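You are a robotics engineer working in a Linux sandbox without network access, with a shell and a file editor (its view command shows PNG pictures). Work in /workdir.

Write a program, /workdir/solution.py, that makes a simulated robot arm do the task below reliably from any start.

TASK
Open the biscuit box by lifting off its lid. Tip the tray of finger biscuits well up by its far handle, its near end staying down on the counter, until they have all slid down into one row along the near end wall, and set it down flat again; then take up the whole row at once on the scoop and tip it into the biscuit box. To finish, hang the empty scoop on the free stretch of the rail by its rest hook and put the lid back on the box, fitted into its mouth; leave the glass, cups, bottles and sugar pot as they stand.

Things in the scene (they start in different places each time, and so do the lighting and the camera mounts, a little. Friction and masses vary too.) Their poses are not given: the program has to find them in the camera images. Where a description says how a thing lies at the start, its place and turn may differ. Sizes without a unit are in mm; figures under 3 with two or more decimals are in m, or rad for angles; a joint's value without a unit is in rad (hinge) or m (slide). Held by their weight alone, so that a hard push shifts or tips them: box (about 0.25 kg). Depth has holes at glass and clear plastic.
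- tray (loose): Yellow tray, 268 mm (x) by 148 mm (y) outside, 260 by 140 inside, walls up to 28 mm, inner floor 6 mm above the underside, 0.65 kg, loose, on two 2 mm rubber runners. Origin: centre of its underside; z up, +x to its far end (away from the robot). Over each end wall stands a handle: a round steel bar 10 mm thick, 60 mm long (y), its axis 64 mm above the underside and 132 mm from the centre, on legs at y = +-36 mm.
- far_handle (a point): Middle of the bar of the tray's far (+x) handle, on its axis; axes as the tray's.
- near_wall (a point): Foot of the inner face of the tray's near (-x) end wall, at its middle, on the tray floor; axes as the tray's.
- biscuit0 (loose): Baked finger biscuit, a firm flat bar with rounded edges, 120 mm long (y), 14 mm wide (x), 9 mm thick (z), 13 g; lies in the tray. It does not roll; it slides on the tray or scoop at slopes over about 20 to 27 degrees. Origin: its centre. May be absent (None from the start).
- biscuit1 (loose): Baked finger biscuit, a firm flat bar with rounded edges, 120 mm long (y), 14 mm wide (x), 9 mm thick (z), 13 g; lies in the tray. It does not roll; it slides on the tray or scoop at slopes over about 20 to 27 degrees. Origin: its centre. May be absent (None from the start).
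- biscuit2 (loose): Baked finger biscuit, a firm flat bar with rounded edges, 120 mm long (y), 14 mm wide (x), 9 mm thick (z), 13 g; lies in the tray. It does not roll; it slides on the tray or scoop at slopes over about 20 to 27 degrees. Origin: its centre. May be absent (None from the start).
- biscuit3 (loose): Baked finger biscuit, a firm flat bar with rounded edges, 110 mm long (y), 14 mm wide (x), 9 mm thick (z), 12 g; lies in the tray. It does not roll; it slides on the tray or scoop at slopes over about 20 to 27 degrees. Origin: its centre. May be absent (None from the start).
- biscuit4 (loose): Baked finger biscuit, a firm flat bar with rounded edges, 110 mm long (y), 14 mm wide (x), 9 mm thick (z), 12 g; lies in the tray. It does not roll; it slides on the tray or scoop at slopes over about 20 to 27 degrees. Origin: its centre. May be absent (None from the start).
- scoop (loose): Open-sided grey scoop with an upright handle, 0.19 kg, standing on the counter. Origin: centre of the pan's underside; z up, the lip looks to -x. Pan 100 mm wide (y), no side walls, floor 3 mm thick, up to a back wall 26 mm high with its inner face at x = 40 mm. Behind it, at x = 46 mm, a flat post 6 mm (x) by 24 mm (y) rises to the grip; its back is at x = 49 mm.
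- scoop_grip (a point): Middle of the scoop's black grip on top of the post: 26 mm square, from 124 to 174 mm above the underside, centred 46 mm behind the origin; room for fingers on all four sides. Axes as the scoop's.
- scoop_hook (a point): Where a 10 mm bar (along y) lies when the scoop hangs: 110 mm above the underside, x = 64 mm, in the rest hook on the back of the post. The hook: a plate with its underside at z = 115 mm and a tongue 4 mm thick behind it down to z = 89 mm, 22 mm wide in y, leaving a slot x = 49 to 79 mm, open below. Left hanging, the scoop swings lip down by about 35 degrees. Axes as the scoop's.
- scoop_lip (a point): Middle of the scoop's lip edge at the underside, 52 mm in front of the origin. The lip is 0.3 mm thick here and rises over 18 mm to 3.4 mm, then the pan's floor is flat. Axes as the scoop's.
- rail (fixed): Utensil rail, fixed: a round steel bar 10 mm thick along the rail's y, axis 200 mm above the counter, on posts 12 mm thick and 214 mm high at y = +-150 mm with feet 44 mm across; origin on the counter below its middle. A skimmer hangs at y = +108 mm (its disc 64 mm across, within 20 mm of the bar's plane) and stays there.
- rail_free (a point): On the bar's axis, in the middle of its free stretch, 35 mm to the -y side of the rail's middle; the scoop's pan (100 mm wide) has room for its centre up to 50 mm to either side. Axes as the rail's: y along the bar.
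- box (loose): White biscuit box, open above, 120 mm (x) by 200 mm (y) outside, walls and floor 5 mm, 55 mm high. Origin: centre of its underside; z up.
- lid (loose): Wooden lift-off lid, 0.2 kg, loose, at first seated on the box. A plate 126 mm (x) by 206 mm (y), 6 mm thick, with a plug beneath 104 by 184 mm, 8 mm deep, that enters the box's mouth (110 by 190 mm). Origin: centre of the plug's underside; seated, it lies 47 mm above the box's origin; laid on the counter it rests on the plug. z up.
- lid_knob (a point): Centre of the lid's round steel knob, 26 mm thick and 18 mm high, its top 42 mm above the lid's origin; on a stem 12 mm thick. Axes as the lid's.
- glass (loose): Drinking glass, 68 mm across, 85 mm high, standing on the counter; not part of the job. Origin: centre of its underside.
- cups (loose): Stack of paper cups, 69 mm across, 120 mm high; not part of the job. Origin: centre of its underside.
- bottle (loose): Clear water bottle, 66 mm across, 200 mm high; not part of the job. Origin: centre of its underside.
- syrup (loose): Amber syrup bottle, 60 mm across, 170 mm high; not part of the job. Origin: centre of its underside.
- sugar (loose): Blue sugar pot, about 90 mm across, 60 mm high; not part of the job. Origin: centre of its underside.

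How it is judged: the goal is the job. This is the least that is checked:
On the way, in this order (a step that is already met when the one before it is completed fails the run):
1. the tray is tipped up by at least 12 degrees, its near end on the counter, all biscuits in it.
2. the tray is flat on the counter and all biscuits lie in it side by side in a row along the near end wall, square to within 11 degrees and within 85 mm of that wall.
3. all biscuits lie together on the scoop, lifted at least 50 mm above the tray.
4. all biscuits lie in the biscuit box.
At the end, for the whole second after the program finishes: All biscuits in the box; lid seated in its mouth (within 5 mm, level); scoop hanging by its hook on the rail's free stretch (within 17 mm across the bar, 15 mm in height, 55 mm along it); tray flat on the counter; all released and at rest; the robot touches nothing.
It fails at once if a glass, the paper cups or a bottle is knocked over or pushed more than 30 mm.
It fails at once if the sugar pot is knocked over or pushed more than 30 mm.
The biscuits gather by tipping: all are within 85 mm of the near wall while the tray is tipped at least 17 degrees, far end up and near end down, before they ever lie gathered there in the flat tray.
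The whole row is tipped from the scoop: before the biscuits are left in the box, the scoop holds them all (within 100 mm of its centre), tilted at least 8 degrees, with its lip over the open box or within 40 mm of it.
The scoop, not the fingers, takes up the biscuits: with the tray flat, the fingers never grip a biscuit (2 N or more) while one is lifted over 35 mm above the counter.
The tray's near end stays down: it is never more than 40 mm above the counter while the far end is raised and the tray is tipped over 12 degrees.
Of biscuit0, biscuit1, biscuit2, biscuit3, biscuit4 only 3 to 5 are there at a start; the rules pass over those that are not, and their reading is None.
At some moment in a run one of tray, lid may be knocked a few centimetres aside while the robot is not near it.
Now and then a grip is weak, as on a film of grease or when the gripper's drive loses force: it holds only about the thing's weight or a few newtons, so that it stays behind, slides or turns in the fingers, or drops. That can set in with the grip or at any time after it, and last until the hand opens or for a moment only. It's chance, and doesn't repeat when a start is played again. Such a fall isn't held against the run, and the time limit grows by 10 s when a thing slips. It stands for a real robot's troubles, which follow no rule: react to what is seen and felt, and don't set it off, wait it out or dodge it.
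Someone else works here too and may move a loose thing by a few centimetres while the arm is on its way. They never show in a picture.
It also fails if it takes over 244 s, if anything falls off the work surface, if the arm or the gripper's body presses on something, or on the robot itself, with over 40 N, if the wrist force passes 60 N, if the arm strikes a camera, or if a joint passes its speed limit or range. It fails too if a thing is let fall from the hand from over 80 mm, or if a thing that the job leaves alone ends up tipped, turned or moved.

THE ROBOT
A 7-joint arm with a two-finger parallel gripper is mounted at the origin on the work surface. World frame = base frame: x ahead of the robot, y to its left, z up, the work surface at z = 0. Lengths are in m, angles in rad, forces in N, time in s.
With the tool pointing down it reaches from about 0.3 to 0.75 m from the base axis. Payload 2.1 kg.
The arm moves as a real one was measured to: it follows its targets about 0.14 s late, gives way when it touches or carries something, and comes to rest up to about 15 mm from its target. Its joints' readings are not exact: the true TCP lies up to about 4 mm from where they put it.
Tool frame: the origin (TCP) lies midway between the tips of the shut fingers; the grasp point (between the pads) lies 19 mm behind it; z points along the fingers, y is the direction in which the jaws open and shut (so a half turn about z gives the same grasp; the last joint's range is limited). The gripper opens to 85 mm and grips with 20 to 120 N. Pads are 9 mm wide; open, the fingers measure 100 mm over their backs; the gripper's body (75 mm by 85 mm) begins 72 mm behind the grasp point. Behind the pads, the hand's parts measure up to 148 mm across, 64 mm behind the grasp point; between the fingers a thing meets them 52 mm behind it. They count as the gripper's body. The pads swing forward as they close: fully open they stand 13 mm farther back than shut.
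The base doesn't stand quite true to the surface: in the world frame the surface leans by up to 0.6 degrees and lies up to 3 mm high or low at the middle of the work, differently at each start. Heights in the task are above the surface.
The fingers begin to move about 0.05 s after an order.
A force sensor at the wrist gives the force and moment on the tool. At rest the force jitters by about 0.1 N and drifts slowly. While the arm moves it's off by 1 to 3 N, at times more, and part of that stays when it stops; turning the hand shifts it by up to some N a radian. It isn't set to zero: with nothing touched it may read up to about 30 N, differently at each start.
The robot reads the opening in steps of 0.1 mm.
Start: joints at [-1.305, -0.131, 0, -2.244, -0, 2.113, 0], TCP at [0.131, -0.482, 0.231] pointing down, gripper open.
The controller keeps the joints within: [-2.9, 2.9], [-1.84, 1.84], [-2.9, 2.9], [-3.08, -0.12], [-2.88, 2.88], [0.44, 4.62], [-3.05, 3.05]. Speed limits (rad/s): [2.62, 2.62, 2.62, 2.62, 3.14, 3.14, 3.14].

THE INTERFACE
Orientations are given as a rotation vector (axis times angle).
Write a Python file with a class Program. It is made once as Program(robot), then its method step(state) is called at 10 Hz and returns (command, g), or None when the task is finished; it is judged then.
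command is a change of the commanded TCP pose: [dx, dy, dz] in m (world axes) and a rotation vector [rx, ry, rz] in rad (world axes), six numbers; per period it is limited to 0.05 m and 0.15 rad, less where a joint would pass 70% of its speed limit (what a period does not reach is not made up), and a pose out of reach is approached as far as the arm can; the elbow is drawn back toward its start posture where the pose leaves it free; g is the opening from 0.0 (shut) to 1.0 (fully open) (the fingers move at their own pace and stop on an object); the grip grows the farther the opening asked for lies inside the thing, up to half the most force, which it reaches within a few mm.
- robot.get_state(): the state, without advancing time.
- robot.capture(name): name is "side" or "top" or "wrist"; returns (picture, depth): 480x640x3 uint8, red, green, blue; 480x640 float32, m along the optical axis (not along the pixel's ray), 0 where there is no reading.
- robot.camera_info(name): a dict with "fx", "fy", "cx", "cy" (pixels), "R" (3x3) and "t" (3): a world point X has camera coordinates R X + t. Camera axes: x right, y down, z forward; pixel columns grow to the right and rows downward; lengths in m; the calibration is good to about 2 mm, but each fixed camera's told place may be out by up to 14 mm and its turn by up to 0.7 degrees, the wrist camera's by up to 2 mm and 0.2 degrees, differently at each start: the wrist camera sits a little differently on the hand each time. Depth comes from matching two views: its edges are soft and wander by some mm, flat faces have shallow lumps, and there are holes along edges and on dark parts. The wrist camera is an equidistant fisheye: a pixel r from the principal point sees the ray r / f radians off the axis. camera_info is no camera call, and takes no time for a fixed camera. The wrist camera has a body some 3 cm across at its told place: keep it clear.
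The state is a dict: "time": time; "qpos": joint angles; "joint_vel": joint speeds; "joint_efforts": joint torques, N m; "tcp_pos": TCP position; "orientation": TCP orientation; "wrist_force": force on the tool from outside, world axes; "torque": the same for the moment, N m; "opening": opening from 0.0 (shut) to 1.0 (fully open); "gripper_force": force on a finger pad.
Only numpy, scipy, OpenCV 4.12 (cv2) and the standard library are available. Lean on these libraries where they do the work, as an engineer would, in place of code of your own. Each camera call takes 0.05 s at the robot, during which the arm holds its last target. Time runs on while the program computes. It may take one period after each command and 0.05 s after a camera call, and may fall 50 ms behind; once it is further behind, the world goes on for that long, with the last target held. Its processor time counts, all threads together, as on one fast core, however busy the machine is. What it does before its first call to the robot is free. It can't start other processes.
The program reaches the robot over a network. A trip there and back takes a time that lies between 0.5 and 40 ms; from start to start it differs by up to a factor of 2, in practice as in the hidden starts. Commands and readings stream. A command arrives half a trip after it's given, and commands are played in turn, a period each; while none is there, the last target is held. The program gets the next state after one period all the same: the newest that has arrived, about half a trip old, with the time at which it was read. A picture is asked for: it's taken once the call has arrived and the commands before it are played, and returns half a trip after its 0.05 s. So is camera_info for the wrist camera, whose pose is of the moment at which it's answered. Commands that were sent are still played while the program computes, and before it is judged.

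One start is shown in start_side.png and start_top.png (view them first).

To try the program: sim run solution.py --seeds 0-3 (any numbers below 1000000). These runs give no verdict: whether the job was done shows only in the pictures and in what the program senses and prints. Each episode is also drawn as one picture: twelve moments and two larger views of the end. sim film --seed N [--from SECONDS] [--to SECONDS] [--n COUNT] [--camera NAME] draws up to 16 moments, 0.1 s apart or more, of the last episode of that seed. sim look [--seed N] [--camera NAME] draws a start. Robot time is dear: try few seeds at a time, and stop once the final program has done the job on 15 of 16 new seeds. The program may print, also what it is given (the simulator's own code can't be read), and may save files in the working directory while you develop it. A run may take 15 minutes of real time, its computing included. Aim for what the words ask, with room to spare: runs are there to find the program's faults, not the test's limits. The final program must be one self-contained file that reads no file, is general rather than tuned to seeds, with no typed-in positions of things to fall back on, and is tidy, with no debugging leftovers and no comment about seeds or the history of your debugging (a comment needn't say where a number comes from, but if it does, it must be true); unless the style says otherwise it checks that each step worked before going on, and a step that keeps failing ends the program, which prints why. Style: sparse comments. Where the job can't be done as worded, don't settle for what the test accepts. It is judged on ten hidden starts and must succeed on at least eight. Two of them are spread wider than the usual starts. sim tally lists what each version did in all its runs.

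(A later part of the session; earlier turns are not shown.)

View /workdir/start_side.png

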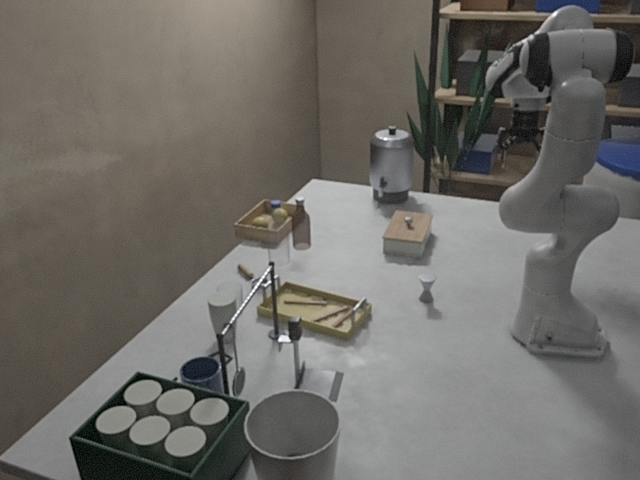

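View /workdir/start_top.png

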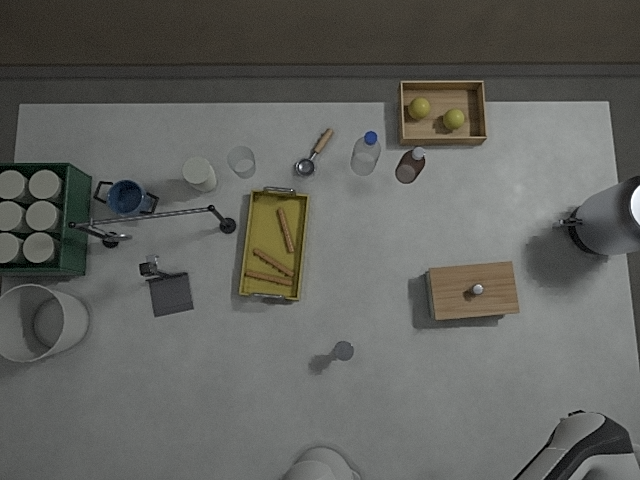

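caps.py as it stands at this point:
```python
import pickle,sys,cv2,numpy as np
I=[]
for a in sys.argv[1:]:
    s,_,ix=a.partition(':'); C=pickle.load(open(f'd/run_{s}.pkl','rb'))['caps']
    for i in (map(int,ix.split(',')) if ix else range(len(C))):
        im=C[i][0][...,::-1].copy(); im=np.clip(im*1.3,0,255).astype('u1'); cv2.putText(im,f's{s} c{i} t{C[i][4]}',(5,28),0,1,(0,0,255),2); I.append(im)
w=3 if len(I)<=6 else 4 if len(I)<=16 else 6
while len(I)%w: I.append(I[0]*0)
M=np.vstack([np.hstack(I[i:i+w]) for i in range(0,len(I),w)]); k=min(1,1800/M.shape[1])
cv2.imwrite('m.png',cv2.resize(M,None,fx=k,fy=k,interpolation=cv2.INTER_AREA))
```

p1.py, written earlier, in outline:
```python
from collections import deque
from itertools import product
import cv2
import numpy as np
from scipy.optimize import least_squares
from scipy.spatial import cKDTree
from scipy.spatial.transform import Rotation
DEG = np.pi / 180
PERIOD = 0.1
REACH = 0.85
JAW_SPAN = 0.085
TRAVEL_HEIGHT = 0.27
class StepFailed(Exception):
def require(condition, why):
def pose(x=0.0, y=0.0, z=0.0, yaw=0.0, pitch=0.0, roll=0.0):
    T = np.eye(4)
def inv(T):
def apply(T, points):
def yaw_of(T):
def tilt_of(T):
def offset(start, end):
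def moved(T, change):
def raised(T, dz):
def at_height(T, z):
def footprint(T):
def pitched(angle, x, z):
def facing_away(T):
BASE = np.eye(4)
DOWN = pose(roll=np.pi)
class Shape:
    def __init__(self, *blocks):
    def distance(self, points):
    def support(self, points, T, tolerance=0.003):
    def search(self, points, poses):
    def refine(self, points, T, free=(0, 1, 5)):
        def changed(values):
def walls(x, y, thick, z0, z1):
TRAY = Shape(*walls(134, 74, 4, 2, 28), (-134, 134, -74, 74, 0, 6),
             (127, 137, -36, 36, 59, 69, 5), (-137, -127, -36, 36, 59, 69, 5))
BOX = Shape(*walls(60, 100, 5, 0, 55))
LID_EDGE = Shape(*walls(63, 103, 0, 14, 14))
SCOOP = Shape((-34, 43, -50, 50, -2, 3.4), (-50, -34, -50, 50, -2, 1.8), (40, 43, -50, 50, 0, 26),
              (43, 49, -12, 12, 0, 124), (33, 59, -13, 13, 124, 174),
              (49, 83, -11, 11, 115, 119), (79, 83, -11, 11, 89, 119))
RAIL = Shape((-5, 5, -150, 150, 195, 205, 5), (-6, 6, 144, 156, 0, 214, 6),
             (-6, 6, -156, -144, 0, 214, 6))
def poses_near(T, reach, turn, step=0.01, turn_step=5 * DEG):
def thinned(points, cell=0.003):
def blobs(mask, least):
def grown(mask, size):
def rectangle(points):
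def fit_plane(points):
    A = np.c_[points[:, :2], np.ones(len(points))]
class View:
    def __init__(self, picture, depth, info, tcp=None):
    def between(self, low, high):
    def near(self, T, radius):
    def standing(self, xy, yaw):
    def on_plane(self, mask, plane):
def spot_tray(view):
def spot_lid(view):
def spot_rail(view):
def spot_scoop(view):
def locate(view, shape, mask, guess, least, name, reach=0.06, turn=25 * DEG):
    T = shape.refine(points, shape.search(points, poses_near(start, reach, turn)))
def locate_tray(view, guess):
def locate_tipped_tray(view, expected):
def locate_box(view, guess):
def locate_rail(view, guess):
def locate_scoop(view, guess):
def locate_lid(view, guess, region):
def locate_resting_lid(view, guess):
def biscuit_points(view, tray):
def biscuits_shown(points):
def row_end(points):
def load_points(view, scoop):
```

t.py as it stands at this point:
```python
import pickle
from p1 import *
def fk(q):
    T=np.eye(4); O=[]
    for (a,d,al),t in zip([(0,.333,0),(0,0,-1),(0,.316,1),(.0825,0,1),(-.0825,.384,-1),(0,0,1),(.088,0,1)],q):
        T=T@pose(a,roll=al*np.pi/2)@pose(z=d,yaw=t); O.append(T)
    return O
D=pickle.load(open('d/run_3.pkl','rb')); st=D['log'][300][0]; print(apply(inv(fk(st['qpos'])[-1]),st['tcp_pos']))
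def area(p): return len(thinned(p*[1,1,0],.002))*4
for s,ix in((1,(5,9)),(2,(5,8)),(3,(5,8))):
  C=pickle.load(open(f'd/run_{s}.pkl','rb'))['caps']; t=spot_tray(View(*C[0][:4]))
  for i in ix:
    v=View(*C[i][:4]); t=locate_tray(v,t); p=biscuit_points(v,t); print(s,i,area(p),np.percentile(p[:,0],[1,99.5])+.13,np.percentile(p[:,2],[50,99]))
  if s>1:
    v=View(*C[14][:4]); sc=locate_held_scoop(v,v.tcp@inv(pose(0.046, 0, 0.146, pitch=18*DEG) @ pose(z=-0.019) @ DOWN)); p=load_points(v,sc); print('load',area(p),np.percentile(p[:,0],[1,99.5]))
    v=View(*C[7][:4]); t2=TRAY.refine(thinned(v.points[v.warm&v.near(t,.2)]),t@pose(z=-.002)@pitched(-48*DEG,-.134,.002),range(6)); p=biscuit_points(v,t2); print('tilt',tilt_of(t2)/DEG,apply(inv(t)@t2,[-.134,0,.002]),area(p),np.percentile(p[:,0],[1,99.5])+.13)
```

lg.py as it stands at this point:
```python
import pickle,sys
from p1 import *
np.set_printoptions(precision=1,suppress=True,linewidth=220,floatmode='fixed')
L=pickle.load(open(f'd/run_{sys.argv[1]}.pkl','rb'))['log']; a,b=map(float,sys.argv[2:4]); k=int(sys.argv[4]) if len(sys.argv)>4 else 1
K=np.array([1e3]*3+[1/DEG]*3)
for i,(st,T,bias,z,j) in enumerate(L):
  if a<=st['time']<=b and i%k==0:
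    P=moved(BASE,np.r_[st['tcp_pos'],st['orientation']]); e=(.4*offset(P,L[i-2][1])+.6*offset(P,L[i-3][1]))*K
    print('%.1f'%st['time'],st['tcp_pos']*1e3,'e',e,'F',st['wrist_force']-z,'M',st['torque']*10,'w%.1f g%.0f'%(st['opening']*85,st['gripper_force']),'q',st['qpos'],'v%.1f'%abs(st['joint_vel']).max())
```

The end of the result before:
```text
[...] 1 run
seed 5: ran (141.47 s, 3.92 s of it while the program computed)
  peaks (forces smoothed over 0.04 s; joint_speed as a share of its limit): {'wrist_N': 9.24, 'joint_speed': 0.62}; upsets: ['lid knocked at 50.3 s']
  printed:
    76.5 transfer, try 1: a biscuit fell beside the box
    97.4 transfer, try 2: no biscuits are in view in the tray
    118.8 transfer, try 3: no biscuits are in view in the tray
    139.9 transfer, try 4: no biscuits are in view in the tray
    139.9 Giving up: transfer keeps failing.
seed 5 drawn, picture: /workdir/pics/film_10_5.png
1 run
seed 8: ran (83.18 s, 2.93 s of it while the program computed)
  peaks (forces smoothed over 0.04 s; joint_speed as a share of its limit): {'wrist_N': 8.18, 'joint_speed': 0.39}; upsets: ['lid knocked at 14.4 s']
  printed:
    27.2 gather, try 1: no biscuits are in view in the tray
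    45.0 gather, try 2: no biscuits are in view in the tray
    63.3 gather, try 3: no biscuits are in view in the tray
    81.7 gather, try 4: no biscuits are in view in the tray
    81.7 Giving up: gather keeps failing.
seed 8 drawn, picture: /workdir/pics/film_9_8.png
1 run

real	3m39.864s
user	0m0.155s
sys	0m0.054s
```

```bash
cd /workdir; awk '$1<80' d/run_1.txt;  awk '$1>18&&$1<36' d/run_3.txt d/run_8.txt; awk '$1>18&&$1<80' d/run_5.txt; python3 caps.py 3:5,6,7 8:5,6,7 1:6,7,13,14,15 5:6,7,13,14,15
```

View /workdir/m.png

```text
0.0 > survey []
0.1 c0 spot_tray [566.5  90.3  -5.5  13.6   0.5   0.7]
0.1 c0 spot_rail [575.7 371.3  -3.   -4.4   0.7   0.5]
0.1 c0 spot_scoop [414.2 372.9  -1.3 -10.    0.7   0.4]
0.1 c0 spot_lid [ 583.9 -319.2   -9.4    1.6    0.6    0.5]
0.1 > open_box []
0.1 > pick_lid []
3.6 c1 locate_lid [ 586.  -324.1   48.     1.1    0.5    0.3]
5.5 c2 locate_lid [ 585.8 -324.2   48.1    1.3    0.4    0.3]
7.2    reach None w 60.0 0 F [-0.  -0.1 -0.1] err [ 0.4 -0.3  0.5 -0.  -0.   0. ]
7.7    grip None w 22.9 62 F [-0.3  0.2  0.4] err [-0.2 -0.1  0.1  0.   0.1  0. ]
8.4 > park_lid []
8.4 > carry [array([ 380. , -350. ,   85. ,    1.6,    0. ,    0. ]), 135.0]
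12.1    feel_down 2.3 w 22.9 63 F [-0.7  0.5  4. ] err [-1.3  1.   0.  -0.   0.1  0. ]
14.3 c3 locate_lid [ 382.2 -351.     2.5    1.5    0.4    0.3]
14.3 > gather []
14.3 > inspect_tray []
18.1 c4 locate_tray [569.8  78.    0.   13.4   0.7   0.4]
18.1 c4 biscuits_shown 3073.3
18.1 c4 separate_biscuits [[-84.0, 10.0, 14.0], [-42.0, -4.0, 30.0], [38.0, -6.0, 26.0]]
18.1 > tip_tray []
20.5 c5 locate_tray [570.6  77.2   1.5  13.4   0.6   0.4]
23.1    reach None w 45.0 0 F [-0.   0.3 -0.2] err [-0.5 -0.1  0.9  0.  -0.   0. ]
24.6    grip None w 8.0 24 F [-0.9  0.1  0.6] err [ 0.6  0.2  0.7  0.1 -0.3 -0. ]
24.6 > tip_to [np.float64(802.9), 2800.0]
28.5 c6 locate_tipped_tray [533.   67.   98.2  12.7 -45.    0.6] vs [ 0.6 -0.6  1.2 -0.2  0.4 -0.2]
28.5 c6 biscuits_shown 2715.5
28.5 c6 row_end 38.6
28.5 c6 biscuits_shown 2715.5
28.5 > lower_tray []
28.5 > tip_to [52.4, 3000.0]
32.9    feel_down 2.2 w 8.0 23 F [-2.8 -0.2  5.4] err [-0.4 -0.2  0.  -0.   0.1  0. ]
34.0 > inspect_tray []
36.6 c7 locate_tray [571.   78.3   0.5  13.4   0.6   0.5]
36.6 c7 biscuits_shown 3043.5
36.6 c7 row_end 42.0
36.6 c7 biscuits_shown 3043.5
36.6 > find_rail []
39.7 c8 locate_rail [array([576.1, 351.9,   0.8,  -4.3,   0.7,   0.2]), 1]
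39.7 > transfer []
39.7 > pick_scoop []
41.5 c9 locate_scoop [418.  357.2   1.7  -9.7   0.8   0. ]
41.5 lean -6.0
43.0 c10 locate_scoop [418.6 356.6   1.7  -9.7   0.7  -0. ]
44.8    reach None w 60.0 0 F [ 0.5 -0.2 -0.2] err [-0.5 -0.3 -1.   0.  -0.  -0. ]
45.2    grip None w 24.6 60 F [ 0.4 -0.3  0.4] err [-1.1 -0.7 -1.3 -0.   0.1 -0. ]
47.1 c11 locate_held_scoop [418.3 354.7  53.  -10.1   0.1  -0.1] vs [ 0.4 -0.6  3.9 -0.1 -0.5 -0. ]
47.1 c11 biscuits_shown 0.0
47.1 > load_scoop []
47.1 > carry [array([559.4,  74.5, 125.7,  13.4,   0.6,   0.5]), 110.0]
51.1 c12 locate_held_scoop [563.9  76.  125.6  13.3   0.8   0.5] vs [-0.1  1.1 -0.1 -0.2  0.  -0.1]
51.1 c12 biscuits_shown 87.0
51.1 c12 locate_tray [571.8  75.6   0.8  13.5   0.5   0.5]
51.1 c12 biscuits_shown 3038.5
51.1 c12 row_end 40.7
51.1 > scoop_up [-66.0]
54.5    feel_down 4.0 w 24.6 60 F [ 0.4 -0.1  4.2] err [-3.2 -0.7  0.  -0.1  0.1 -0. ]
60.9 > carry [array([560.1,  71.7, 125.9,  13.5,   0.5,   0.5]), 110.0]
62.5 c13 locate_held_scoop [557.4  71.9 127.   12.9   0.6   0.5] vs [-0.   0.3  0.3 -0.1  0.2  0.1]
62.5 c13 biscuits_shown 2931.7
62.5 c13 locate_tray [562.   74.1   1.   13.7   0.5   0.4]
62.5 c13 biscuits_shown 69.6
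62.5 > pour []
62.5 > carry [array([ 603.9, -318.6,  125. ,    1.6,    5. ,    0. ]), 110.0, 150.0]
67.2 c14 locate_held_scoop [ 610.3 -319.4  124.1    1.5    4.8    0.3] vs [-0.  -0.8 -0.1  0.   0.1  0.1]
67.2 c14 biscuits_shown 2859.6
67.2 c14 locate_box [ 586.  -323.1    1.6    1.4    0.3    0.3]
74.5 > carry [array([ 583.1, -173.8,  112.4,    1.4,    0.3,    0.3]), 110.0]
77.2 c15 locate_held_scoop [ 586.8 -175.5  112.1    1.4    0.9    0.3] vs [-1.6 -0.3  0.5  0.   0.4 -0.1]
77.2 c15 biscuits_shown 0.0
77.2 ## transfer, try 1: a biscuit fell beside the box
77.2 > recover []
77.2 > put_scoop_down []
77.2 > carry [array([414.2, 372.9, 108.7, -10. ,   0.7,   0.4]), 110.0]
18.7 c4 locate_tray [585.9  37.1  -0.   22.5  -0.6   0.3]
18.7 c4 biscuits_shown 4859.6
18.7 c4 separate_biscuits [[-42.0, 6.0, 14.0], [-2.0, -6.0, 26.0], [-86.0, -2.0, 6.0], [40.0, 2.0, 14.0], [86.0, -8.0, 10.0]]
18.7 > tip_tray []
21.1 c5 locate_tray [585.6  36.    0.1  22.4  -0.5   0.2]
22.9    reach None w 45.0 0 F [ 0.3 -0.3 -0.3] err [ 0.3  0.1  0.4  0.  -0.   0. ]
24.6    grip None w 7.6 30 F [-1.  -0.4  2.7] err [-0.3 -0.2  0.3 -0.   0.1  0. ]
24.6 > tip_to [np.float64(802.9), 2800.0]
28.4 c6 locate_tipped_tray [541.9  17.1  95.2  21.6 -43.5   0.2] vs [-4.6 -0.5  5.6 -0.4  3.  -0.6]
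28.4 c6 biscuits_shown 111.8
28.4 ## gather, try 1: no biscuits are in view in the tray
28.4 > recover []
28.4 > lower_tray []
28.4 > tip_to [52.4, 3000.0]
33.0    feel_down 0.8 w 7.6 30 F [-4.4 -0.8  6.2] err [ 0.1  0.1  0.   0.  -0.  -0. ]
34.8 > gather []
34.8 > inspect_tray []
19.6 c5 locate_tray [545.7 104.4   2.3 -12.1   0.6   0.1]
22.0    reach None w 45.0 0 F [ 0.  -0.5 -0.5] err [-0.3  0.  -0.4 -0.   0.2  0. ]
23.7    grip None w 7.6 30 F [-0.9 -0.6  0.5] err [-0.5  0.1  0.5 -0.   0.1 -0. ]
23.7 > tip_to [np.float64(802.9), 2800.0]
27.2 c6 locate_tipped_tray [497.2 112.2  94.4 -12.4 -41.6   0.1] vs [-9.8 -2.4  5.2 -0.1  3.9 -0.2]
27.2 c6 biscuits_shown 24.8
27.2 ## gather, try 1: no biscuits are in view in the tray
27.2 > recover []
27.2 > lower_tray []
27.2 > tip_to [52.4, 3000.0]
31.1    feel_down 13.4 w 7.5 25 F [-3.2  0.4  6.6] err [ 0.7 -0.9  0.  -0.1  0.  -0. ]
32.9 > gather []
32.9 > inspect_tray []
35.5 c7 locate_tray [542.4 104.5   1.  -12.1   0.6   0.2]
35.5 c7 separate_biscuits [[-122.0, 6.0, 2.0], [-102.0, -16.0, -6.0], [-92.0, -18.0, -2.0]]
35.5 > tip_tray []
18.1 c4 locate_tray [543.5  17.3  -0.4  17.9   0.    0.8]
18.1 c4 biscuits_shown 2906.8
18.1 c4 separate_biscuits [[-60.0, 2.0, -54.0], [80.0, 6.0, 18.0], [40.0, -2.0, -14.0]]
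18.1 > tip_tray []
20.4 c5 locate_tray [543.5  16.6   0.5  17.7   0.    0.8]
22.8    reach None w 45.0 0 F [-0.2  0.4 -0.3] err [-0.2  0.6  0.3  0.2  0.1 -0. ]
24.3    grip None w 8.1 24 F [-0.4  0.2  0.3] err [-1.3  0.2  0.7  0.1  0.2 -0. ]
24.3 > tip_to [np.float64(802.9), 2800.0]
28.2 c6 locate_tipped_tray [504.5   2.9  96.3  17.2 -45.6   1.2] vs [-0.6  0.1  1.9  0.2  0.3  0.3]
28.2 c6 biscuits_shown 2608.7
28.2 c6 row_end 38.7
28.2 c6 biscuits_shown 2608.7
28.2 > lower_tray []
28.2 > tip_to [52.4, 3000.0]
32.6    feel_down 1.9 w 8.0 24 F [-2.5 -0.4  5.4] err [-0.5  0.2  0.   0.1  0.1 -0. ]
33.7 > inspect_tray []
36.3 c7 locate_tray [542.4  17.   -0.2  17.8  -0.    0.8]
36.3 c7 biscuits_shown 2929.2
36.3 c7 row_end 42.1
36.3 c7 biscuits_shown 2929.2
36.3 > find_rail []
39.6 c8 locate_rail [array([603.7, 318.8,   3.4, -10.3,   0.4,   0.8]), 1]
39.6 > transfer []
39.6 > pick_scoop []
41.3 c9 locate_scoop [478.8 382.8   3.5 -10.7   0.5   0.7]
41.3 lean 15.000000000000002
43.0 c10 locate_scoop [479.6 382.4   3.8 -11.2   0.5   0.7]
44.9    reach None w 60.0 0 F [0.1 0.1 0.1] err [ 0.5 -0.1 -0.7 -0.1 -0.1  0. ]
45.3    grip None w 24.6 59 F [-0.3 -0.1 -0.2] err [ 0.  -0.4 -0.9 -0.2 -0.   0.1]
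47.1 c11 locate_held_scoop [479.6 382.6  50.5 -10.4   0.5   0.6] vs [ 0.8  0.4 -0.7  1.  -0.1 -0.2]
47.1 c11 biscuits_shown 0.0
47.1 > load_scoop []
47.1 > carry [array([558.1,  20.2, 124.8,  17.8,  -0. ,   0.8]), 110.0]
52.1 c12 locate_held_scoop [562.7  22.1 126.4  17.8   0.3   1.2] vs [-0.1  1.3  0.  -0.   0.2  0.2]
52.1 c12 biscuits_shown 54.7
52.1 c12 locate_tray [542.6  19.4   0.9  17.6  -0.1   0.9]
52.1 c12 biscuits_shown 2864.6
52.1 c12 row_end 40.6
52.1 > scoop_up [-66.0]
55.6    feel_down -1.2 w 24.6 59 F [0.3 0.3 3.6] err [-0.5 -0.1  0.   0.   0.   0. ]
62.1 > carry [array([558.2,  22.3, 125.9,  17.6,  -0.1,   0.9]), 110.0]
63.7 c13 locate_held_scoop [561.3  22.3 124.3  17.6  -0.7   1. ] vs [ 0.8 -0.4 -0.2  0.1 -0.5  0.1]
63.7 c13 biscuits_shown 3008.7
63.7 c13 locate_tray [542.7  19.    0.6  17.5  -0.1   0.9]
63.7 c13 biscuits_shown 62.1
63.7 > pour []
63.7 > carry [array([ 481.4, -249.9,  125. ,  -11.1,    5. ,   -0. ]), 110.0, 150.0]
67.1 c14 locate_held_scoop [ 484.  -249.5  124.   -10.8    5.1    0.7] vs [-0.1 -0.9 -0.1  0.1  0.1 -0. ]
67.1 c14 biscuits_shown 2976.4
67.1 c14 locate_box [ 457.5 -235.8   -1.1  -10.5    0.1    0.9]
74.3 > carry [array([484.8, -90.2, 111.3, -10.5,   0.1,   0.9]), 110.0]
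76.5 c15 locate_held_scoop [481.1 -87.7 111.3 -11.4   0.6   1. ] vs [-1.5  0.9  0.4 -0.3  0.6  0.1]
76.5 c15 biscuits_shown 7.5
76.5 ## transfer, try 1: a biscuit fell beside the box
76.5 > recover []
76.5 > put_scoop_down []
76.5 > carry [array([484.6, 373.6, 107.1, -10. ,   0.1,   0.5]), 110.0]
```

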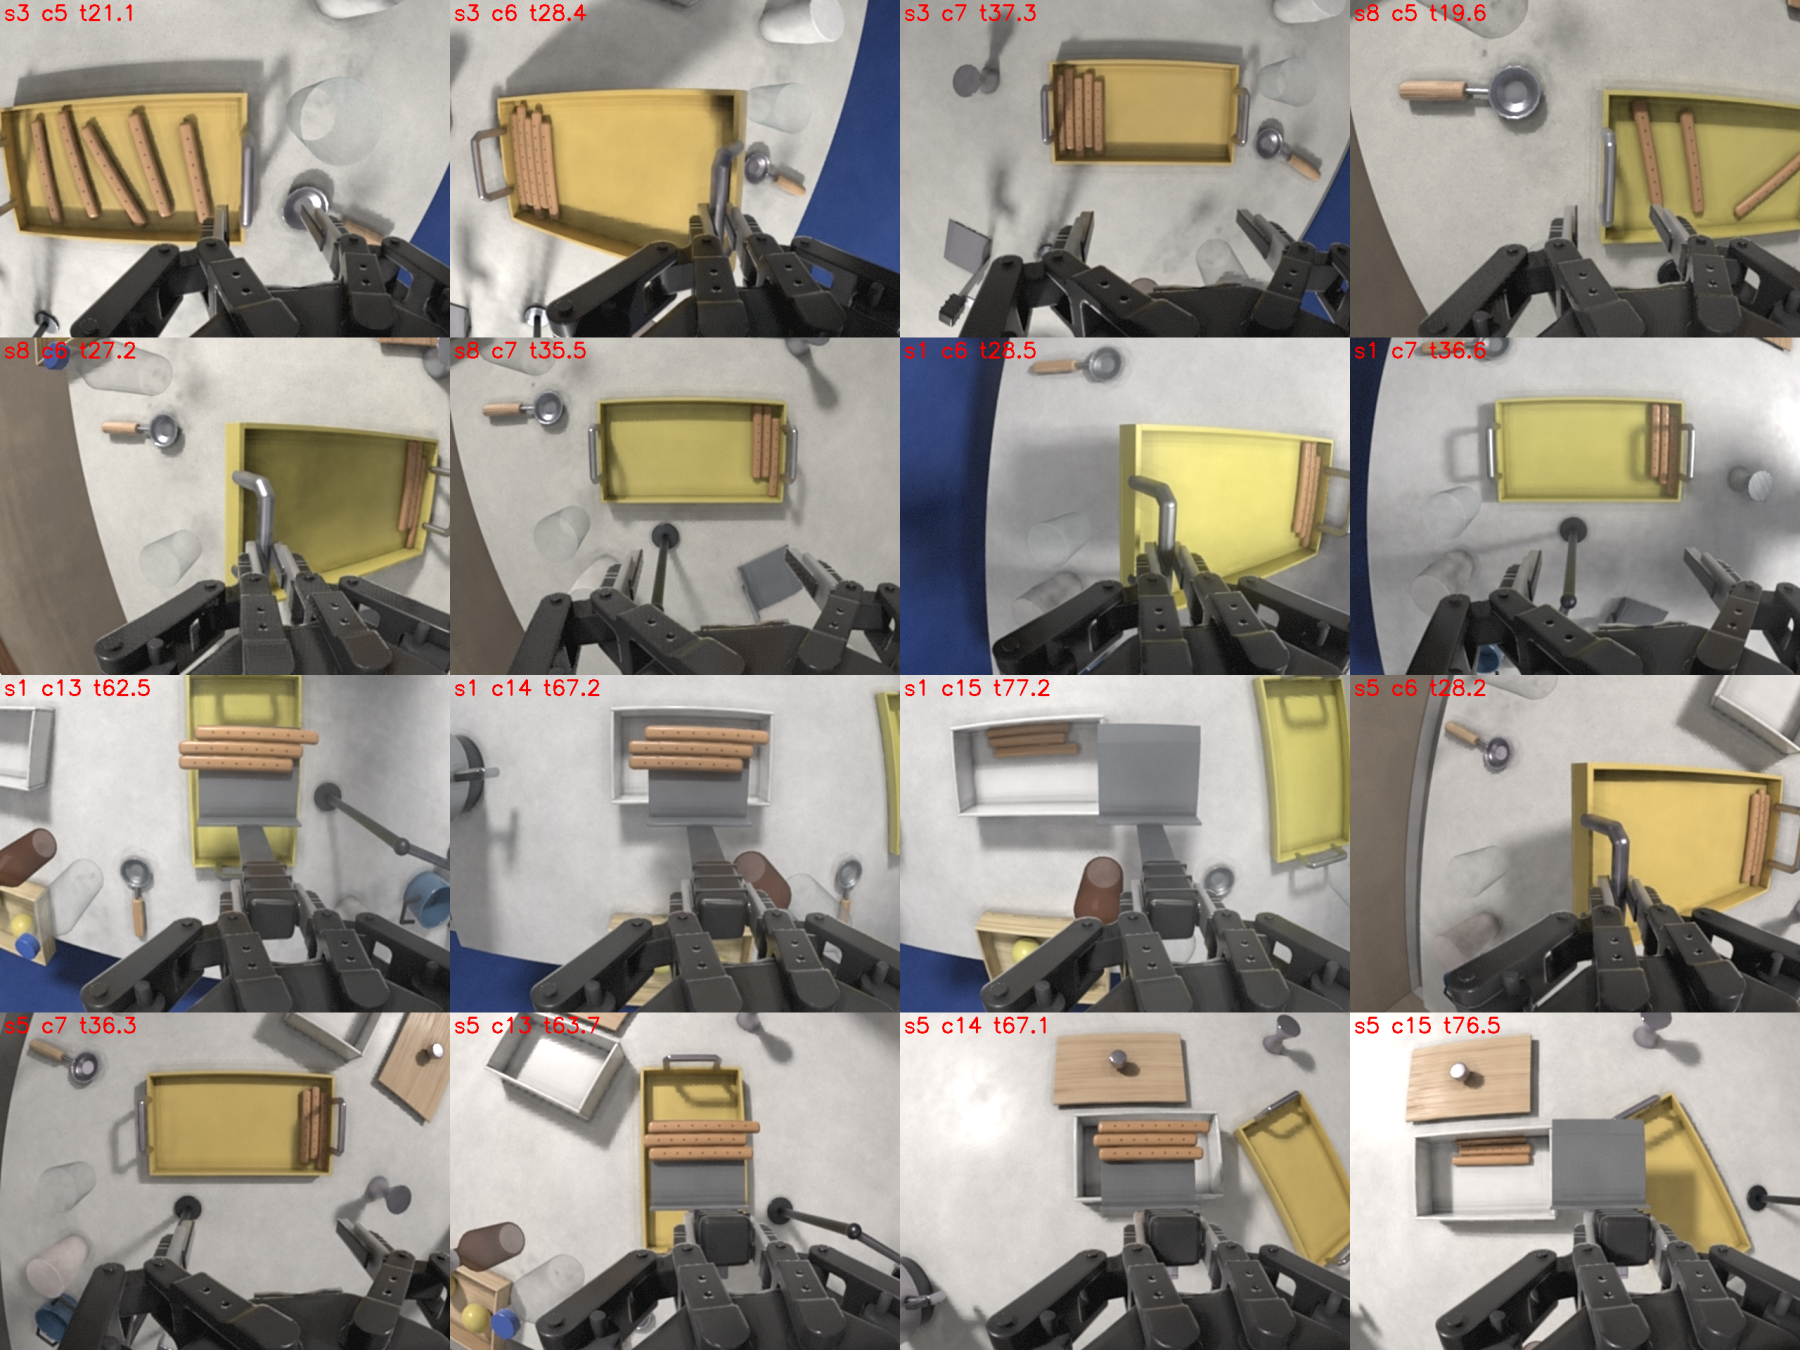

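```bash
cd /workdir; cat > t.py <<'E'
import pickle
from p1 import *
np.set_printoptions(precision=3,suppress=True)
out=[]
for s,i in((3,6),(8,6),(1,6),(5,6)):
  C=pickle.load(open(f'd/run_{s}.pkl','rb'))['caps']; t=spot_tray(View(*C[0][:4])); t=locate_tray(View(*C[5][:4]),t)
  v=View(*C[i][:4]); T=locate_tipped_tray(v,t@pose(z=-.002)@pitched(-46*DEG,-.134,.002))
  L=apply(inv(T),v.points.reshape(-1,3)).reshape(480,640,3); ins=v.warm&(abs(L[...,0])<.13)&(abs(L[...,1])<.07)
  print(s,np.percentile(v.hue[ins&(L[...,2]<.009)],[5,50,95]),np.percentile(v.hue[ins&(L[...,2]>.012)&(L[...,0]<-.09)],[5,50,95]),apply(inv(v.ground)@T,[-.134,0,.002]))
  a=cv2.applyColorMap(np.clip(L[...,2]/.03*255,0,255).astype('u1'),cv2.COLORMAP_TURBO); a[~ins]//=3
  h=cv2.applyColorMap(np.clip(v.hue*255,0,255).astype('u1'),cv2.COLORMAP_TURBO); h[~v.warm]=0
  out.append(np.vstack([a,h]))
cv2.imwrite('m.png',cv2.resize(np.hstack(out),None,fx=.7,fy=.7))
E
python3 t.py; python3 lg.py 8 23.5 31.5 3 | cut -c1-130;  python3 lg.py 1 54 61 2| cut -c1-130
```

View /workdir/m.png

```text
3 [0.465 0.721 0.728] [0.423 0.598 0.691] [ 0.45  -0.019  0.007]
8 [0.481 0.858 0.873] [0.75  0.843 0.853] [0.398 0.134 0.005]
1 [0.896 0.905 0.91 ] [0.499 0.521 0.822] [0.439 0.046 0.003]
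5 [0.726 0.757 0.763] [0.464 0.475 0.709] [ 0.414 -0.025  0.002]
23.5 [675.7  76.4  47.5] e [-0.5  0.1  0.5 -0.0  0.1  0.0] F [-0.9 -0.6  0.3] M [-2.7  4.8 -0.1] w8.0 g24 q [ 0.1  0.6  0.0 -1.7 -
23.8 [675.7  76.4  47.6] e [-0.5  0.1  0.5 -0.0  0.1 -0.0] F [-0.7 -0.6  0.1] M [-2.6  4.6 -0.1] w7.6 g30 q [ 0.1  0.6  0.0 -1.7 -
24.1 [675.7  76.4  47.8] e [-1.4  0.2  4.1  0.0  0.1 -0.0] F [ 0.4 -0.9 -3.0] M [-3.0  0.9 -0.2] w7.6 g30 q [ 0.1  0.6  0.0 -1.7 -
24.4 [675.6  77.3  55.3] e [-5.3  0.2 10.9  0.1 -0.1 -0.1] F [ 0.8 -0.6 -4.5] M [-3.1  0.7 -0.0] w7.6 g27 q [ 0.1  0.6  0.0 -1.7 -
24.7 [669.7  81.2  85.1] e [-7.7 -2.0  4.3  0.0 -0.5 -0.4] F [-1.0 -0.5 -5.6] M [-2.2  3.9 -0.2] w7.5 g25 q [ 0.1  0.6  0.0 -1.7 -
25.0 [656.1  84.6 118.6] e [-7.7 -2.5  0.2 -0.2 -0.2 -0.9] F [ 1.6  0.1 -5.1] M [-2.6 -0.4 -0.3] w7.5 g25 q [ 0.1  0.5  0.0 -1.8 -
25.3 [636.5  89.5 152.6] e [-6.7 -3.5 -3.1 -0.7 -0.3 -0.9] F [ 1.5 -0.5 -4.6] M [-3.9 -0.3 -0.1] w7.5 g25 q [ 0.1  0.3  0.0 -1.9 -
25.6 [614.9  94.4 180.2] e [-6.5 -3.8 -3.3 -0.8 -0.2 -0.6] F [ 1.6 -0.4 -3.4] M [-3.7 -0.4 -0.1] w7.5 g25 q [ 0.1  0.2  0.0 -2.0 -
25.9 [592.7  97.7 202.0] e [-5.2 -2.7 -3.7 -0.4 -0.2 -0.4] F [ 1.2 -0.2 -2.4] M [-2.0  0.2  0.2] w7.5 g25 q [ 0.2  0.1  0.0 -2.2 -
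26.2 [573.5  99.5 217.0] e [-2.8 -0.9 -4.4 -0.3 -0.2 -0.2] F [ 2.0 -0.0 -1.8] M [-1.4 -0.7  0.3] w7.5 g25 q [ 0.2 -0.1  0.0 -2.3 -
26.5 [560.0 100.1 222.8] e [ 1.2  0.5 -3.1 -0.2 -0.3 -0.0] F [ 1.6 -0.3 -1.4] M [-1.9  0.9 -0.3] w7.5 g25 q [ 0.2 -0.1  0.0 -2.4 -
26.8 [557.0 100.3 221.1] e [ 2.7  0.6 -0.4 -0.1 -0.1  0.0] F [ 2.1 -0.6 -1.3] M [-2.2  0.7 -0.3] w7.5 g25 q [ 0.2 -0.1  0.0 -2.4 -
27.1 [557.0 100.4 221.1] e [ 2.7  0.6 -0.3  0.0 -0.0  0.0] F [ 1.8 -0.8 -1.3] M [-2.5  1.6 -0.4] w7.5 g25 q [ 0.2 -0.1  0.0 -2.4 -
27.6 [557.0 100.4 221.1] e [ 3.6  0.4 -1.0  0.1  0.2  0.0] F [ 1.8 -0.8 -1.3] M [-2.4  1.5 -0.3] w7.5 g25 q [ 0.2 -0.1  0.0 -2.4 -
27.9 [560.2  98.4 218.5] e [ 7.8  0.7 -3.8  0.4  1.3  0.6] F [ 1.5 -0.2 -0.4] M [-0.7 -0.1  0.5] w7.5 g25 q [ 0.2 -0.1  0.0 -2.4 -
28.2 [575.9  94.8 206.0] e [ 5.7  1.5 -2.4  0.3  0.8  0.6] F [ 1.8 -0.7 -1.2] M [-1.0 -1.4  0.3] w7.5 g25 q [ 0.2 -0.0  0.0 -2.3 -
28.5 [596.8  90.9 186.2] e [2.6 1.6 0.4 0.5 0.5 0.5] F [ 2.9 -0.5 -2.5] M [-2.0 -2.3 -0.1] w7.5 g25 q [ 0.2  0.1  0.0 -2.1 -0.1  2
28.8 [617.1  86.7 162.2] e [1.5 1.6 2.4 0.7 0.3 0.4] F [ 1.8 -0.5 -1.5] M [-2.3 -2.0 -0.2] w7.5 g25 q [ 0.2  0.2 -0.0 -2.0 -0.1  2
29.1 [635.0  83.1 135.2] e [1.7 1.4 3.9 0.7 0.1 0.3] F [ 1.4 -0.7 -2.1] M [-2.5 -0.2 -0.3] w7.5 g25 q [ 0.1  0.4 -0.0 -1.9 -0.0  2
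29.4 [648.7  80.3 108.4] e [ 2.9  1.1  4.4  0.6 -0.3  0.2] F [ 0.4 -1.1 -2.3] M [-2.6  3.2 -0.2] w7.5 g25 q [ 0.1  0.5 -0.0 -1.8 -
29.7 [657.7  78.7  86.0] e [ 4.4  0.5  3.3  0.4 -0.7  0.0] F [-0.3 -0.6 -2.9] M [-2.3  5.3 -0.2] w7.5 g24 q [ 0.1  0.5 -0.0 -1.7 -
30.0 [662.6  78.2  71.2] e [ 5.9 -0.4  0.9  0.2 -1.2 -0.0] F [-1.7 -0.8 -2.9] M [-1.2  9.0 -0.2] w7.5 g24 q [ 0.1  0.6 -0.0 -1.7  
30.3 [667.6  78.6  62.4] e [ 3.8 -1.4  0.4  0.0 -0.7 -0.1] F [-0.3  0.0  0.2] M [-0.7 10.7 -0.1] w7.5 g24 q [ 0.1  0.6 -0.0 -1.7  
30.6 [674.0  77.5  61.6] e [ 1.2 -1.0 -3.0 -0.1  0.0 -0.0] F [-2.2  0.4  3.7] M [ 0.6 18.4  0.0] w7.5 g25 q [ 0.1  0.6 -0.0 -1.7  
30.9 [674.5  77.4  61.5] e [ 0.7 -0.9 -8.9 -0.1  0.0 -0.0] F [-2.7  0.3  6.1] M [ 0.0 19.2 -0.0] w7.5 g25 q [ 0.1  0.6 -0.0 -1.7  
31.2 [675.5  77.4  61.6] e [ -0.3  -0.9 -12.3  -0.1   0.2  -0.0] F [ 1.1 -0.0  3.1] M [-1.8  4.0 -0.1] w13.5 g0 q [ 0.1  0.6 -0.0 
54.2 [603.8  81.4 139.7] e [-3.2 -0.6 -5.9 -0.1 -0.0 -0.0] F [ 0.4 -0.3  0.1] M [-1.0  4.2 -2.2] w24.6 g59 q [ 0.2  0.2 -0.1 -2.1 
54.4 [603.8  81.6 138.6] e [-3.2 -0.8 -8.8 -0.1  0.1 -0.0] F [ 0.3 -0.1  4.0] M [-3.0  6.3 -2.3] w24.6 g60 q [ 0.2  0.2 -0.1 -2.1 
54.6 [603.8  81.5 138.5] e [-3.3 -0.7 -9.9 -0.2  0.1  0.0] F [ 0.6 -0.0  5.4] M [-2.3  5.3 -2.3] w24.6 g60 q [ 0.2  0.2 -0.1 -2.1 
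54.8 [602.7  81.3 139.1] e [-7.5 -1.8  0.0 -0.2  0.4  0.0] F [2.1 0.3 5.7] M [-1.9  0.4 -1.8] w24.6 g60 q [ 0.2  0.2 -0.1 -2.1  0.
55.0 [594.9  79.7 139.4] e [-7.6 -2.0  1.1 -0.3  0.4  0.1] F [1.8 0.5 4.5] M [-1.6  0.5 -1.8] w24.6 g60 q [ 0.2  0.2 -0.1 -2.2  0.
55.2 [581.5  77.1 139.0] e [-1.9 -1.3  2.6 -0.3 -0.1  0.3] F [0.9 0.1 3.6] M [-1.8  1.6 -1.9] w24.6 g60 q [ 0.2  0.1 -0.1 -2.2  0.
55.4 [569.6  74.9 138.9] e [ 2.2 -1.0  3.4 -0.4 -0.3  0.3] F [1.1 0.1 3.6] M [-1.5  1.3 -1.9] w24.6 g60 q [ 0.2  0.1 -0.0 -2.2  0.
55.6 [561.3  73.1 139.1] e [ 2.7 -1.1  3.6 -0.4 -0.2  0.2] F [1.5 0.5 3.6] M [-0.9  1.1 -2.0] w24.6 g60 q [ 0.2  0.1 -0.0 -2.3  0.
55.8 [554.8  71.2 139.1] e [ 1.4 -1.0  3.8 -0.2 -0.1  0.1] F [1.2 0.0 3.5] M [-0.7  1.7 -2.0] w24.6 g60 q [ 0.2  0.1 -0.0 -2.3  0.
56.0 [550.7  69.6 139.0] e [ 1.1 -0.5  4.2 -0.1 -0.1 -0.0] F [1.2 0.5 3.1] M [-0.2  1.9 -2.2] w24.6 g60 q [ 0.2  0.1 -0.0 -2.3  0.
56.2 [548.8  68.7 139.1] e [ 0.2 -0.3  4.1 -0.0  0.0 -0.0] F [1.3 0.6 3.3] M [-0.3  1.4 -2.2] w24.6 g60 q [ 0.2  0.1 -0.0 -2.3  0.
56.4 [546.7  67.8 139.1] e [-0.6 -0.0  4.2  0.0  0.0 -0.0] F [1.4 0.5 3.3] M [-0.4  1.0 -2.2] w24.6 g60 q [ 0.2  0.1 -0.0 -2.3  0.
56.6 [543.7  66.7 139.1] e [-0.6  0.3  4.3  0.0  0.0  0.0] F [ 1.6 -0.0  2.8] M [-1.0  1.3 -2.1] w24.6 g60 q [ 0.2  0.0 -0.0 -2.3 
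56.8 [540.3  65.9 139.0] e [-0.1  0.5  4.4  0.0 -0.0  0.0] F [1.6 0.1 3.0] M [-1.3  1.2 -1.9] w24.6 g60 q [ 0.2  0.0 -0.0 -2.4  0.
57.0 [538.0  65.5 139.5] e [-0.7  0.2  3.8  0.0  0.1  0.0] F [1.9 0.0 2.9] M [-0.9 -1.5 -2.3] w24.6 g59 q [ 0.2  0.0 -0.0 -2.4  0.
57.2 [536.8  65.2 140.2] e [-2.4 -0.2  3.4 -0.0  0.4  0.0] F [2.8 0.7 2.6] M [-0.2 -4.9 -2.3] w24.6 g59 q [ 0.2  0.0 -0.0 -2.4  0.
57.4 [535.5  64.8 140.9] e [-4.1 -0.6  2.6 -0.1  0.6  0.1] F [3.9 0.6 2.4] M [ 1.3 -9.5 -2.5] w24.6 g59 q [ 0.1  0.0 -0.0 -2.4  0.
57.6 [534.8  64.7 141.3] e [-2.4 -0.2  0.6 -0.1  0.7  0.0] F [4.3 0.5 1.5] M [  0.8 -12.0  -2.6] w24.6 g59 q [ 0.1  0.0 -0.0 -2.4 
57.8 [534.5  64.9 141.3] e [ 4.0  1.1 -1.3 -0.1  1.1 -0.0] F [5.2 0.4 1.0] M [  0.3 -15.0  -2.9] w24.6 g59 q [ 0.1  0.0 -0.0 -2.4 
58.0 [530.5  65.4 140.8] e [11.0  1.3 -0.4 -0.1  0.4 -0.3] F [ 2.9  0.4 -1.1] M [  0.9 -10.5  -3.0] w24.5 g59 q [ 0.1  0.0 -0.0 -2
58.2 [533.9  67.2 140.6] e [12.0  0.5  0.1 -0.2 -0.3 -0.7] F [ 1.9  0.4 -1.3] M [ 1.3 -7.1 -3.3] w24.5 g59 q [ 0.1  0.0 -0.0 -2.3 
58.4 [540.8  68.3 139.2] e [10.1  0.6  1.9 -0.1 -0.9 -1.0] F [ 1.4  0.3 -0.3] M [ 0.2 -1.1 -2.6] w24.5 g59 q [ 0.1  0.1 -0.0 -2.2 
58.6 [548.1  68.4 137.8] e [ 8.0  1.8  3.5  0.0 -1.2 -0.8] F [ 1.1 -0.3 -0.6] M [-0.6  1.4 -2.3] w24.6 g59 q [ 0.1  0.1 -0.0 -2.2 
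58.8 [557.4  69.7 138.5] e [ 3.3  1.5  2.9  0.0 -0.7 -0.4] F [ 0.5  0.1 -0.4] M [-0.3  0.6 -2.3] w24.6 g59 q [ 0.1  0.2 -0.0 -2.1 
59.0 [564.8  71.3 139.9] e [-0.6  0.7  1.5 -0.0 -0.1 -0.1] F [ 0.6 -0.0 -1.0] M [-0.4  0.1 -2.2] w24.6 g59 q [ 0.1  0.2 -0.0 -2.1 
59.2 [568.7  72.3 140.8] e [-2.3  0.3  0.6 -0.1  0.2  0.0] F [ 1.0 -0.1 -0.5] M [-0.3 -0.3 -2.2] w24.6 g59 q [ 0.1  0.2 -0.0 -2.0 
59.4 [569.5  72.8 141.3] e [-2.1  0.0  0.2 -0.0  0.1  0.1] F [ 0.2 -0.3 -0.6] M [-0.4 -0.0 -2.2] w24.6 g59 q [ 0.1  0.2 -0.0 -2.0 
59.6 [572.6  74.0 144.2] e [ 0.1  0.1 -0.8 -0.0  0.0  0.0] F [ 0.6  0.1 -0.7] M [-0.5  0.2 -2.2] w24.6 g59 q [ 0.1  0.2 -0.0 -2.0 
59.8 [580.4  76.1 148.1] e [ 1.5  0.2 -1.3 -0.0  0.1 -0.0] F [ 0.4  0.0 -0.5] M [-0.3 -0.2 -2.2] w24.6 g59 q [ 0.1  0.2 -0.0 -2.0 
60.0 [587.3  77.4 149.1] e [ 0.5  0.3 -0.2 -0.0  0.0 -0.0] F [ 0.8 -0.4 -0.9] M [-0.3 -0.4 -2.2] w24.6 g59 q [ 0.1  0.3 -0.0 -1.9 
60.2 [590.3  77.8 152.9] e [-1.5  0.0  1.8  0.0 -0.2 -0.0] F [ 0.1 -0.3 -1.4] M [-0.3 -0.1 -2.2] w24.6 g59 q [ 0.1  0.3 -0.0 -1.9 
60.4 [596.3  78.8 169.7] e [-6.0 -0.8  6.7  0.1 -0.5 -0.0] F [ 1.0 -0.3 -2.0] M [-0.3 -0.5 -2.2] w24.6 g59 q [ 0.1  0.3 -0.0 -1.9 
60.6 [600.3  79.7 201.8] e [-7.9 -1.4  5.9  0.1 -0.4 -0.1] F [ 0.1 -0.3 -0.8] M [-0.3 -0.2 -2.2] w24.6 g59 q [ 0.1  0.2 -0.0 -1.8 
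60.8 [600.6  79.9 235.1] e [-6.2 -1.4  1.4  0.1 -0.2 -0.1] F [-0.4 -0.2  0.6] M [-0.4  0.5 -2.2] w24.6 g59 q [ 0.1  0.2 -0.0 -1.8 
61.0 [599.1  79.9 251.4] e [-3.6 -1.2  0.4  0.0  0.0 -0.1] F [0.1 0.1 0.3] M [-0.5  1.0 -2.2] w24.6 g59 q [ 0.1  0.2 -0.0 -1.8  0.
```

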